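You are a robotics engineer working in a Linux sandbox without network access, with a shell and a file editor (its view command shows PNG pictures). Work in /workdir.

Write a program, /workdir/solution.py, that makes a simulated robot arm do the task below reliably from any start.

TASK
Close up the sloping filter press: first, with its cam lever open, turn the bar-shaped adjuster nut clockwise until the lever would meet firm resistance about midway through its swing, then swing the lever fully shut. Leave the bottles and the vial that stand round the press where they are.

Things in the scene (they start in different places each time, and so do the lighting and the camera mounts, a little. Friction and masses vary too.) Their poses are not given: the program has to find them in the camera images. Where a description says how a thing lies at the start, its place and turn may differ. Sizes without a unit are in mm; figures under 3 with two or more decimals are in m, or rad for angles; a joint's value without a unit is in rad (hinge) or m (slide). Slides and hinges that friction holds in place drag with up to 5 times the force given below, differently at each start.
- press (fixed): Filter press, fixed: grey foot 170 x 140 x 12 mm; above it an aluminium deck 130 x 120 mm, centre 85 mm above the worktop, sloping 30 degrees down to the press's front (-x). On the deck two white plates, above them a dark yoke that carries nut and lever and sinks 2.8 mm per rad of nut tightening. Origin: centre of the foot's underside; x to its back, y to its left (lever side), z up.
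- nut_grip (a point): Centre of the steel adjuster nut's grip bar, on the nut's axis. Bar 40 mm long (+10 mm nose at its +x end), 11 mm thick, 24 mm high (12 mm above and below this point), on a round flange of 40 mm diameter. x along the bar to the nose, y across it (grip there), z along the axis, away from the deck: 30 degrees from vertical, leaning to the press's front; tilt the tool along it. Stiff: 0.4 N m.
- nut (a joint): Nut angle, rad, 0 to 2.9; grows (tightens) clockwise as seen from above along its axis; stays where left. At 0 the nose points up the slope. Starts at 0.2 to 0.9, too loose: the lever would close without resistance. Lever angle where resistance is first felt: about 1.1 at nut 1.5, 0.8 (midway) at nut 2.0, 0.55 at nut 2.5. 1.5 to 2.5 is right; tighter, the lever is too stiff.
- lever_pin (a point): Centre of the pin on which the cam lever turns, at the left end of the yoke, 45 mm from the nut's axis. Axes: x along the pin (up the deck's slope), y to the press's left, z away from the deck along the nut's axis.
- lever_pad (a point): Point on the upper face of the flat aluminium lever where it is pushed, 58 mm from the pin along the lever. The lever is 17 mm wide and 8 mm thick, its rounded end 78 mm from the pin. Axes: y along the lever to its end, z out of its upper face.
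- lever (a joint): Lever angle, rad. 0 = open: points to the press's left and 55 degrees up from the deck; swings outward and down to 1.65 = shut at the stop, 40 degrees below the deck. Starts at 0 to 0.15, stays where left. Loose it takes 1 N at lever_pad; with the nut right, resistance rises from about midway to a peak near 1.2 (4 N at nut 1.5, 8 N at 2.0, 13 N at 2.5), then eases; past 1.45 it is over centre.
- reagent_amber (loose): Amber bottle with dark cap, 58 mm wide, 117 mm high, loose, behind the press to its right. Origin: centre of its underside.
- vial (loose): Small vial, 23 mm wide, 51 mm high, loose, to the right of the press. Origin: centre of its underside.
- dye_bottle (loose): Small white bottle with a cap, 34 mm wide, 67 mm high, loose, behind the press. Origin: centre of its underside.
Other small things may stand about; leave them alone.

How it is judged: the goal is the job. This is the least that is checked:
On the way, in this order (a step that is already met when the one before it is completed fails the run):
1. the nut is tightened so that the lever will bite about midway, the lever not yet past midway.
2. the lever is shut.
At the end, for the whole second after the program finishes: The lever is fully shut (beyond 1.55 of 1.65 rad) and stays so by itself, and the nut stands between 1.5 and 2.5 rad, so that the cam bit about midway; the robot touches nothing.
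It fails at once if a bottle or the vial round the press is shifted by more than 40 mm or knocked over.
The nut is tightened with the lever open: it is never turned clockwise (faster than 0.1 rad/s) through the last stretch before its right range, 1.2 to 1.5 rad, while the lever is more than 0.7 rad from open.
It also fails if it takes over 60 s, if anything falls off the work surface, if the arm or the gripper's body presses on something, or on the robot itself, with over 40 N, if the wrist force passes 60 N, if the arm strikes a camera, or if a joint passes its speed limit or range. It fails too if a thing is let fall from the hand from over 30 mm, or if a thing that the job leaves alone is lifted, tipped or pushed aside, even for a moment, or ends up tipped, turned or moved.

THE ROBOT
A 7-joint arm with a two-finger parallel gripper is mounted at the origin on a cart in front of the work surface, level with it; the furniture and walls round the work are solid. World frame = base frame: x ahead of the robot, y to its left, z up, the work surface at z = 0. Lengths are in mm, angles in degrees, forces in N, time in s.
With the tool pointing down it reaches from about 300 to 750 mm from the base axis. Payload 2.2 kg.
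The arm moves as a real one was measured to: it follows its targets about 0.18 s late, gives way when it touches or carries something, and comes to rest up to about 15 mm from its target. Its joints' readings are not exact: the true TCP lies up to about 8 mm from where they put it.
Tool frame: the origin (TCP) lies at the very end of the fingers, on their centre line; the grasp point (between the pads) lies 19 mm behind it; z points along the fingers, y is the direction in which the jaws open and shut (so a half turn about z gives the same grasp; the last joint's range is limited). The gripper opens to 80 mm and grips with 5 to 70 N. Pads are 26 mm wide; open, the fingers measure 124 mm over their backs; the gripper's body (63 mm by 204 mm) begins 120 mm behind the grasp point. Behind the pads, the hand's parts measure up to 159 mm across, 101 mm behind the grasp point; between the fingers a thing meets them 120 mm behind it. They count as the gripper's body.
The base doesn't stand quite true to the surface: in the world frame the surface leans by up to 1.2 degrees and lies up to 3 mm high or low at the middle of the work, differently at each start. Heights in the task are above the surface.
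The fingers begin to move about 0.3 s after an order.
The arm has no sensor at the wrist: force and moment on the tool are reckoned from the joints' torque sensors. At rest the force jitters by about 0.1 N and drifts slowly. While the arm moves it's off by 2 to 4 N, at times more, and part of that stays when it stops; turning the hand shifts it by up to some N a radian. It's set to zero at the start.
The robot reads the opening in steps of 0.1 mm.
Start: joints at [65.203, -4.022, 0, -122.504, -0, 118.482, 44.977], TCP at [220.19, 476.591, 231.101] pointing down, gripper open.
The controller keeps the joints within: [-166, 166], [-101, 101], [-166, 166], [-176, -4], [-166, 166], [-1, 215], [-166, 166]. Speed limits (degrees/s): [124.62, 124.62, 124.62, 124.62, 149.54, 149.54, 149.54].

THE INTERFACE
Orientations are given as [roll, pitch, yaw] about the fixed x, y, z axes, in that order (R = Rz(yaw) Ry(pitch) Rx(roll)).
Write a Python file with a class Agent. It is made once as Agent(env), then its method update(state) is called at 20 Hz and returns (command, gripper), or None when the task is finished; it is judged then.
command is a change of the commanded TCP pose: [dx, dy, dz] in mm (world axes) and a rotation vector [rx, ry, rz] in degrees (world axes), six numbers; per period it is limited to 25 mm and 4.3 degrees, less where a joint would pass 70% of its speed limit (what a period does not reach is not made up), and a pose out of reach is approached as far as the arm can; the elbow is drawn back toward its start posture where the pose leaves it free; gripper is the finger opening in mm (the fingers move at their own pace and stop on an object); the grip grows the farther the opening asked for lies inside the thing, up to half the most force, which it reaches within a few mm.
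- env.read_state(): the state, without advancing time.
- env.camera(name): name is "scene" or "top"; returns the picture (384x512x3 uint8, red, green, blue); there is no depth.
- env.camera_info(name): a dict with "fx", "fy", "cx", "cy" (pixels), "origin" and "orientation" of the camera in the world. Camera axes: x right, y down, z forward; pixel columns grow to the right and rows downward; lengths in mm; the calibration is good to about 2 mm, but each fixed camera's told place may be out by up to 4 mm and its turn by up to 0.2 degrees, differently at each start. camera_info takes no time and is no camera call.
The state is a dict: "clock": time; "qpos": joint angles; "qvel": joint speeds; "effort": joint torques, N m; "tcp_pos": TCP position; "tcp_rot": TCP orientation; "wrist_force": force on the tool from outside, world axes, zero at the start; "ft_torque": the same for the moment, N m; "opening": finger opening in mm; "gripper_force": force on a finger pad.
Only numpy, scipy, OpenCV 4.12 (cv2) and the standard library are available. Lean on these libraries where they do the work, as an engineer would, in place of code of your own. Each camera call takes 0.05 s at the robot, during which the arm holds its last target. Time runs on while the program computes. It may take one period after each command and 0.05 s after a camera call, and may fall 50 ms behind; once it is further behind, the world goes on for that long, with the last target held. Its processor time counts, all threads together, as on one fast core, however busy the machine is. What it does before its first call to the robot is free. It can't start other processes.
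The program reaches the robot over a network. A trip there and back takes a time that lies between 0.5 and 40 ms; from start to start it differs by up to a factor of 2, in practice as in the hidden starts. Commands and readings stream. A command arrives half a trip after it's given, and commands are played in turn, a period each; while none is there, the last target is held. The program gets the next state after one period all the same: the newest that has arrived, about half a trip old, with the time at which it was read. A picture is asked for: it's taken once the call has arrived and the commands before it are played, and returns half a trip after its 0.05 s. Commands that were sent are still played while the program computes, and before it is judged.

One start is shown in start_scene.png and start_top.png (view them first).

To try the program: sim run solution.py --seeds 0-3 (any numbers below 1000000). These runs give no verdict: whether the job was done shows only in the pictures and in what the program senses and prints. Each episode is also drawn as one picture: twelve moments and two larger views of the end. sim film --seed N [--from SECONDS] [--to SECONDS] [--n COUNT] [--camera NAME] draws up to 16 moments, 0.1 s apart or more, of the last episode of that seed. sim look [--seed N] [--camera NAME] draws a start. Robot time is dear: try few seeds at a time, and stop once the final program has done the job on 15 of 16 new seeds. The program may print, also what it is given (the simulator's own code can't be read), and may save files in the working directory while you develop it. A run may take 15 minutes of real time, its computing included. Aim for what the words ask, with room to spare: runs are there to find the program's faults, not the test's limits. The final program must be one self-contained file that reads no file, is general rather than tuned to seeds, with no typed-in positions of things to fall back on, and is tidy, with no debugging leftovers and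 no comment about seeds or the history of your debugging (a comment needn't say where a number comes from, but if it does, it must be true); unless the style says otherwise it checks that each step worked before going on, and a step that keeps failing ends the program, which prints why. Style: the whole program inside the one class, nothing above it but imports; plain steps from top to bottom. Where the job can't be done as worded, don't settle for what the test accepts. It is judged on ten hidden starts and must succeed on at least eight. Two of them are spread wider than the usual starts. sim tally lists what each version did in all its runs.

View /workdir/start_scene.png

View /workdir/start_top.png

```bash
cd /workdir; ls -la; sim --help; sim run --help; sim look --help; sim film --help; nproc; python3 -c "import cv2,scipy,numpy;print(cv2.__version__,scipy.__version__,numpy.__version__)"
```

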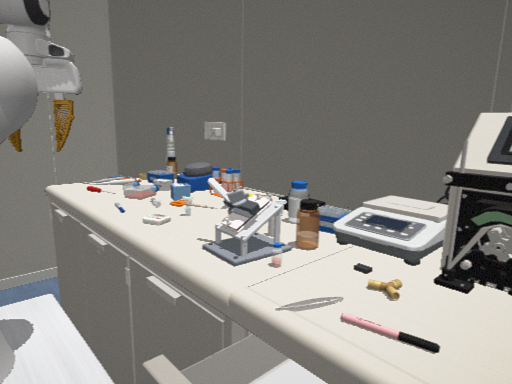

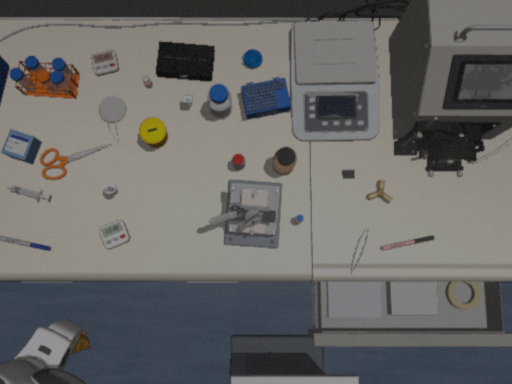

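```text
total 608
drwxr-xr-x  3 agent agent   4096 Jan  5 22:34 .
drwxr-xr-x 23 root  root    4096 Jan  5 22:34 ..
drwxr-xr-x  2 agent agent   4096 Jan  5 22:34 pics
-rw-r--r--  1 agent agent 317331 Jan  1  1970 start_scene.png
-rw-r--r--  1 agent agent 287564 Jan  1  1970 start_top.png
usage: sim [-h] {run,look,film,tally} ...

positional arguments:
  {run,look,film,tally}

options:
  -h, --help            show this help message and exit
usage: sim run [-h] [--seeds SEEDS] [--film] program

positional arguments:
  program

options:
  -h, --help     show this help message and exit
  --seeds SEEDS
  --film
usage: sim look [-h] [--seed SEED] [--camera CAMERA]

options:
  -h, --help       show this help message and exit
  --seed SEED
  --camera CAMERA
usage: sim film [-h] [--seed SEED] [--from START] [--to STOP] [--n N]
                [--camera CAMERA]

options:
  -h, --help       show this help message and exit
  --seed SEED
  --from START
  --to STOP
  --n N
  --camera CAMERA
4
4.12.0 1.16.1 2.3.5
```

```bash
cd /workdir; python3 -c "
import cv2
a=cv2.imread('start_scene.png')[165:285,185:325];b=cv2.imread('start_top.png')[145:265,185:325]
cv2.imwrite('z.png',cv2.hconcat([cv2.resize(x,None,fx=7,fy=7,interpolation=cv2.INTER_CUBIC) for x in (a,b)]))"
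sim look --seed 1; sim look --seed 1 --camera top; sim look --seed 1 --camera foo; ls pics; sim tally
```

View /workdir/z.png

```text
picture: /workdir/pics/look_1.png
picture: /workdir/pics/look_2.png
look_1.png
look_2.png
no runs yet
refused: cameras: scene, top
```

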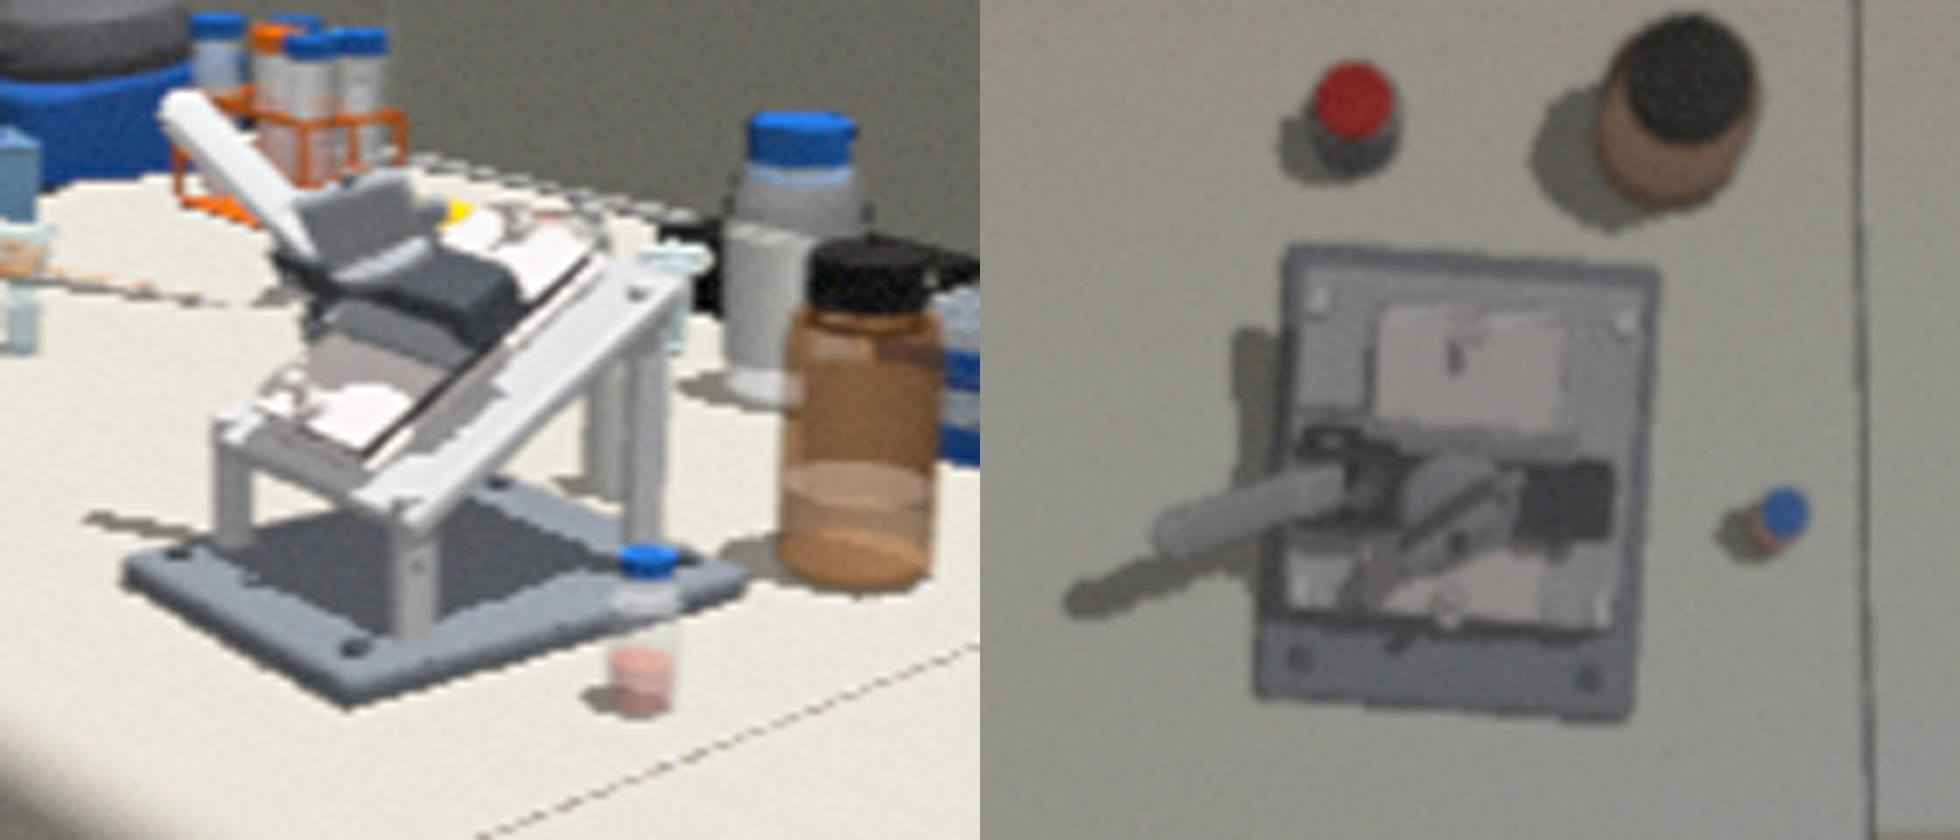

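```bash
cd /workdir; mkdir -p data; cat > cap.py <<'E'
import numpy as np, pickle, os
class Agent:
    def __init__(s, env): s.env=env
    def update(s, st):
        e=s.env
        d={n:dict(info=e.camera_info(n),im=[e.camera(n) for _ in range(4)]) for n in ('scene','top')}
        d['st']=st
        k=int(abs(d['top']['info']['origin'][0])*1000)
        print(k,d['top']['info'],d['scene']['info'],st)
        pickle.dump(d,open('/workdir/data/c%d.pkl'%k,'wb'))
        return None
E
sim run cap.py --seeds 0-5; ls data pics; python3 -c "
import cv2;print(cv2.imread('pics/look_1.png').shape)"
```

```text
seed 0: ran (1.83 s)
  peaks (forces smoothed over 0.04 s; joint_speed as a share of its limit): {'wrist_N': 0.09, 'joint_speed': 0.0}
  printed:
    402307 {'fx': 543.8705279718935, 'fy': 543.8705279718935, 'cx': 245.18821611281248, 'cy': 187.09862599239213, 'origin': array([ 402.30769855,  120.84127952, 1417.22669346]), 'orientation': array([-171.14407016,    0.50248217,  -89.76854167])} {'fx': 350.12446978870594, 'fy': 350.12446978870594, 'cx': 257.0300030055799, 'cy': 194.50853299034515, 'origin': array([  44.42041886, -534.06791281,  271.22897727]), 'orientation': array([-100.44267446,    2.18077697,  -40.50995576])} {'clock': 0.0, 'qpos': array([ 6.52024762e+01, -4.08615976e+00,  2.40314518e-04, -1.22467157e+02,
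           -1.75476067e-06,  1.18481557e+02,  4.49774350e+01]), 'qvel': array([-0.08303026, -0.04980107, -0.06805601, -0.06701146,  0.01832699,
            0.13183755,  0.02878762]), 'effort': array([ -0.16098348, -27.70114702,  -0.20616729,  22.39338821,
             0.55999814,   2.31410665,   0.1584327 ]), 'tcp_pos': array([220.34989506, 476.94014854, 231.98668649]), 'tcp_rot': array([ 1.79999982e+02, -1.00559979e-01,  6.52024686e+01]), 'wrist_force': array([0., 0., 0.]), 'ft_torque': array([-0.00249847, -0.0016161 , -0.00375809]), 'gripper_force': 0.0, 'opening': 80.47500000000001}
seed 1: ran (1.87 s)
  peaks (forces smoothed over 0.04 s; joint_speed as a share of its limit): {'wrist_N': 0.07, 'joint_speed': 0.0}
  printed:
    427465 {'fx': 543.8705279718935, 'fy': 543.8705279718935, 'cx': 245.18821611281248, 'cy': 187.09862599239213, 'origin': array([ 427.46548054,  126.71875214, 1414.30217338]), 'orientation': array([-173.48574965,   -0.39810116,  -91.09607398])} {'fx': 350.12446978870594, 'fy': 350.12446978870594, 'cx': 257.0300030055799, 'cy': 194.50853299034515, 'origin': array([  64.35067168, -512.89761888,  289.57491156]), 'orientation': array([-102.03857381,    0.86072461,  -40.88671796])} {'clock': 0.0, 'qpos': array([ 6.52026351e+01, -4.08497714e+00,  2.51411329e-05, -1.22466829e+02,
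            3.92414554e-05,  1.18482033e+02,  4.49771148e+01]), 'qvel': array([-0.07509809,  0.00888245,  0.09342106,  0.07289968,  0.05650183,
            0.05283613,  0.03522612]), 'effort': array([ -0.44430551, -27.20066259,  -0.49478126,  22.54357616,
             0.58036384,   2.36389115,   0.15821923]), 'tcp_pos': array([220.35141033, 476.94267049, 231.97924549]), 'tcp_rot': array([-1.79999967e+02, -1.00181323e-01,  6.52027135e+01]), 'wrist_force': array([0., 0., 0.]), 'ft_torque': array([ 0.00370852, -0.00848493,  0.00251035]), 'gripper_force': 0.0, 'opening': 80.47500000000001}
seed 2: ran (1.87 s)
  peaks (forces smoothed over 0.04 s; joint_speed as a share of its limit): {'wrist_N': 0.07, 'joint_speed': 0.0}
  printed:
    383526 {'fx': 543.8705279718935, 'fy': 543.8705279718935, 'cx': 245.18821611281248, 'cy': 187.09862599239213, 'origin': array([ 383.52661562,   98.65715594, 1436.64489013]), 'orientation': array([-171.24996353,    1.1800577 ,  -91.6503249 ])} {'fx': 350.12446978870594, 'fy': 350.12446978870594, 'cx': 257.0300030055799, 'cy': 194.50853299034515, 'origin': array([  39.31639267, -536.80761802,  274.56321564]), 'orientation': array([-1.01068776e+02,  8.90598071e-02, -4.06652714e+01])} {'clock': 0.0, 'qpos': array([ 6.52028424e+01, -4.08618898e+00, -1.65298220e-04, -1.22467238e+02,
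           -1.40918333e-04,  1.18482126e+02,  4.49772224e+01]), 'qvel': array([ 0.06193102,  0.06285378,  0.08258809, -0.04310546,  0.04628418,
            0.02949241,  0.00798072]), 'effort': array([ -0.09056451, -27.80735756,  -0.1558405 ,  22.36375464,
             0.56680478,   2.30619239,   0.1325504 ]), 'tcp_pos': array([220.35175234, 476.94210546, 231.98718019]), 'tcp_rot': array([ 1.79999888e+02, -1.01077082e-01,  6.52027093e+01]), 'wrist_force': array([0., 0., 0.]), 'ft_torque': array([ 0.00093398,  0.00487263, -0.00265382]), 'gripper_force': 0.0, 'opening': 80.47500000000001}
seed 3: ran (1.85 s)
  peaks (forces smoothed over 0.04 s; joint_speed as a share of its limit): {'wrist_N': 0.09, 'joint_speed': 0.0}
  printed:
    375671 {'fx': 543.8705279718935, 'fy': 543.8705279718935, 'cx': 245.18821611281248, 'cy': 187.09862599239213, 'origin': array([ 375.6710018 ,  109.81672525, 1426.98164402]), 'orientation': array([-170.99118233,    0.6579192 ,  -90.70548965])} {'fx': 350.12446978870594, 'fy': 350.12446978870594, 'cx': 257.0300030055799, 'cy': 194.50853299034515, 'origin': array([  43.63059946, -523.31419355,  273.34074096]), 'orientation': array([-100.19478475,   -2.13131988,  -39.21897683])} {'clock': 0.0, 'qpos': array([ 6.52026949e+01, -4.08624810e+00, -6.39172506e-03, -1.22467296e+02,
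            2.56715075e-04,  1.18481875e+02,  4.49772776e+01]), 'qvel': array([ 0.01148798,  0.05894198, -0.01907743, -0.04836733, -0.00821774,
           -0.03315319, -0.00695976]), 'effort': array([  0.4548758 , -27.78079264,   0.41361577,  22.34327205,
             0.57870766,   2.31968322,   0.15993353]), 'tcp_pos': array([220.40179147, 476.91711665, 231.98685717]), 'tcp_rot': array([-1.79999319e+02, -1.00826646e-01,  6.51961055e+01]), 'wrist_force': array([0., 0., 0.]), 'ft_torque': array([-0.00246818, -0.00343122, -0.00524693]), 'gripper_force': 0.0, 'opening': 80.47500000000001}
seed 4: ran (1.92 s)
  peaks (forces smoothed over 0.04 s; joint_speed as a share of its limit): {'wrist_N': 0.08, 'joint_speed': 0.0}
  printed:
    422425 {'fx': 543.8705279718935, 'fy': 543.8705279718935, 'cx': 245.18821611281248, 'cy': 187.09862599239213, 'origin': array([ 422.42570396,  128.64733162, 1414.02404802]), 'orientation': array([-171.67706459,   -0.46933631,  -91.79132663])} {'fx': 350.12446978870594, 'fy': 350.12446978870594, 'cx': 257.0300030055799, 'cy': 194.50853299034515, 'origin': array([  59.52335482, -509.19742135,  311.55606476]), 'orientation': array([-103.83402575,    0.10999018,  -41.08588883])} {'clock': 0.0, 'qpos': array([ 6.52026636e+01, -4.08493583e+00,  8.26993202e-05, -1.22466566e+02,
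            7.12327398e-05,  1.18481937e+02,  4.49769285e+01]), 'qvel': array([-0.02233939, -0.06685082, -0.03640815, -0.00147984,  0.04022558,
           -0.03177983, -0.00880732]), 'effort': array([ -0.28897377, -27.2388653 ,  -0.36732236,  22.52205105,
             0.55788391,   2.3879231 ,   0.12663443]), 'tcp_pos': array([220.35114748, 476.94427384, 231.9808592 ]), 'tcp_rot': array([-1.79999944e+02, -1.00307527e-01,  6.52029706e+01]), 'wrist_force': array([0., 0., 0.]), 'ft_torque': array([ 0.00974575, -0.0069998 ,  0.01046582]), 'gripper_force': 0.0, 'opening': 80.47500000000001}
seed 5: ran (1.84 s)
  peaks (forces smoothed over 0.04 s; joint_speed as a share of its limit): {'wrist_N': 0.08, 'joint_speed': 0.0}
  printed:
    380174 {'fx': 543.8705279718935, 'fy': 543.8705279718935, 'cx': 245.18821611281248, 'cy': 187.09862599239213, 'origin': array([ 380.17475474,   99.50327821, 1437.47366607]), 'orientation': array([-170.76083982,    0.92303636,  -91.05194571])} {'fx': 350.12446978870594, 'fy': 350.12446978870594, 'cx': 257.0300030055799, 'cy': 194.50853299034515, 'origin': array([  50.37222026, -509.2818688 ,  266.28426923]), 'orientation': array([-98.90608126,   1.47324064, -41.72122215])} {'clock': 0.0, 'qpos': array([ 6.52027037e+01, -4.08642062e+00,  4.49659357e-05, -1.22467519e+02,
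            1.06779714e-04,  1.18481718e+02,  4.49768787e+01]), 'qvel': array([-0.0400226 , -0.08443199,  0.04394735, -0.00845309,  0.04209146,
           -0.11301082, -0.04198138]), 'effort': array([ -0.208511  , -27.86754692,  -0.27523524,  22.32048364,
             0.54730779,   2.29740897,   0.1685256 ]), 'tcp_pos': array([220.34864209, 476.93925982, 231.98638626]), 'tcp_rot': array([-1.79999910e+02, -1.00619300e-01,  6.52030058e+01]), 'wrist_force': array([0., 0., 0.]), 'ft_torque': array([-0.00082363,  0.00220459,  0.00353398]), 'gripper_force': 0.0, 'opening': 80.47500000000001}
6 run
data:
c375671.pkl
c380174.pkl
c383526.pkl
c402307.pkl
c422425.pkl
c427465.pkl

pics:
look_1.png
look_2.png
(384, 512, 3)
```

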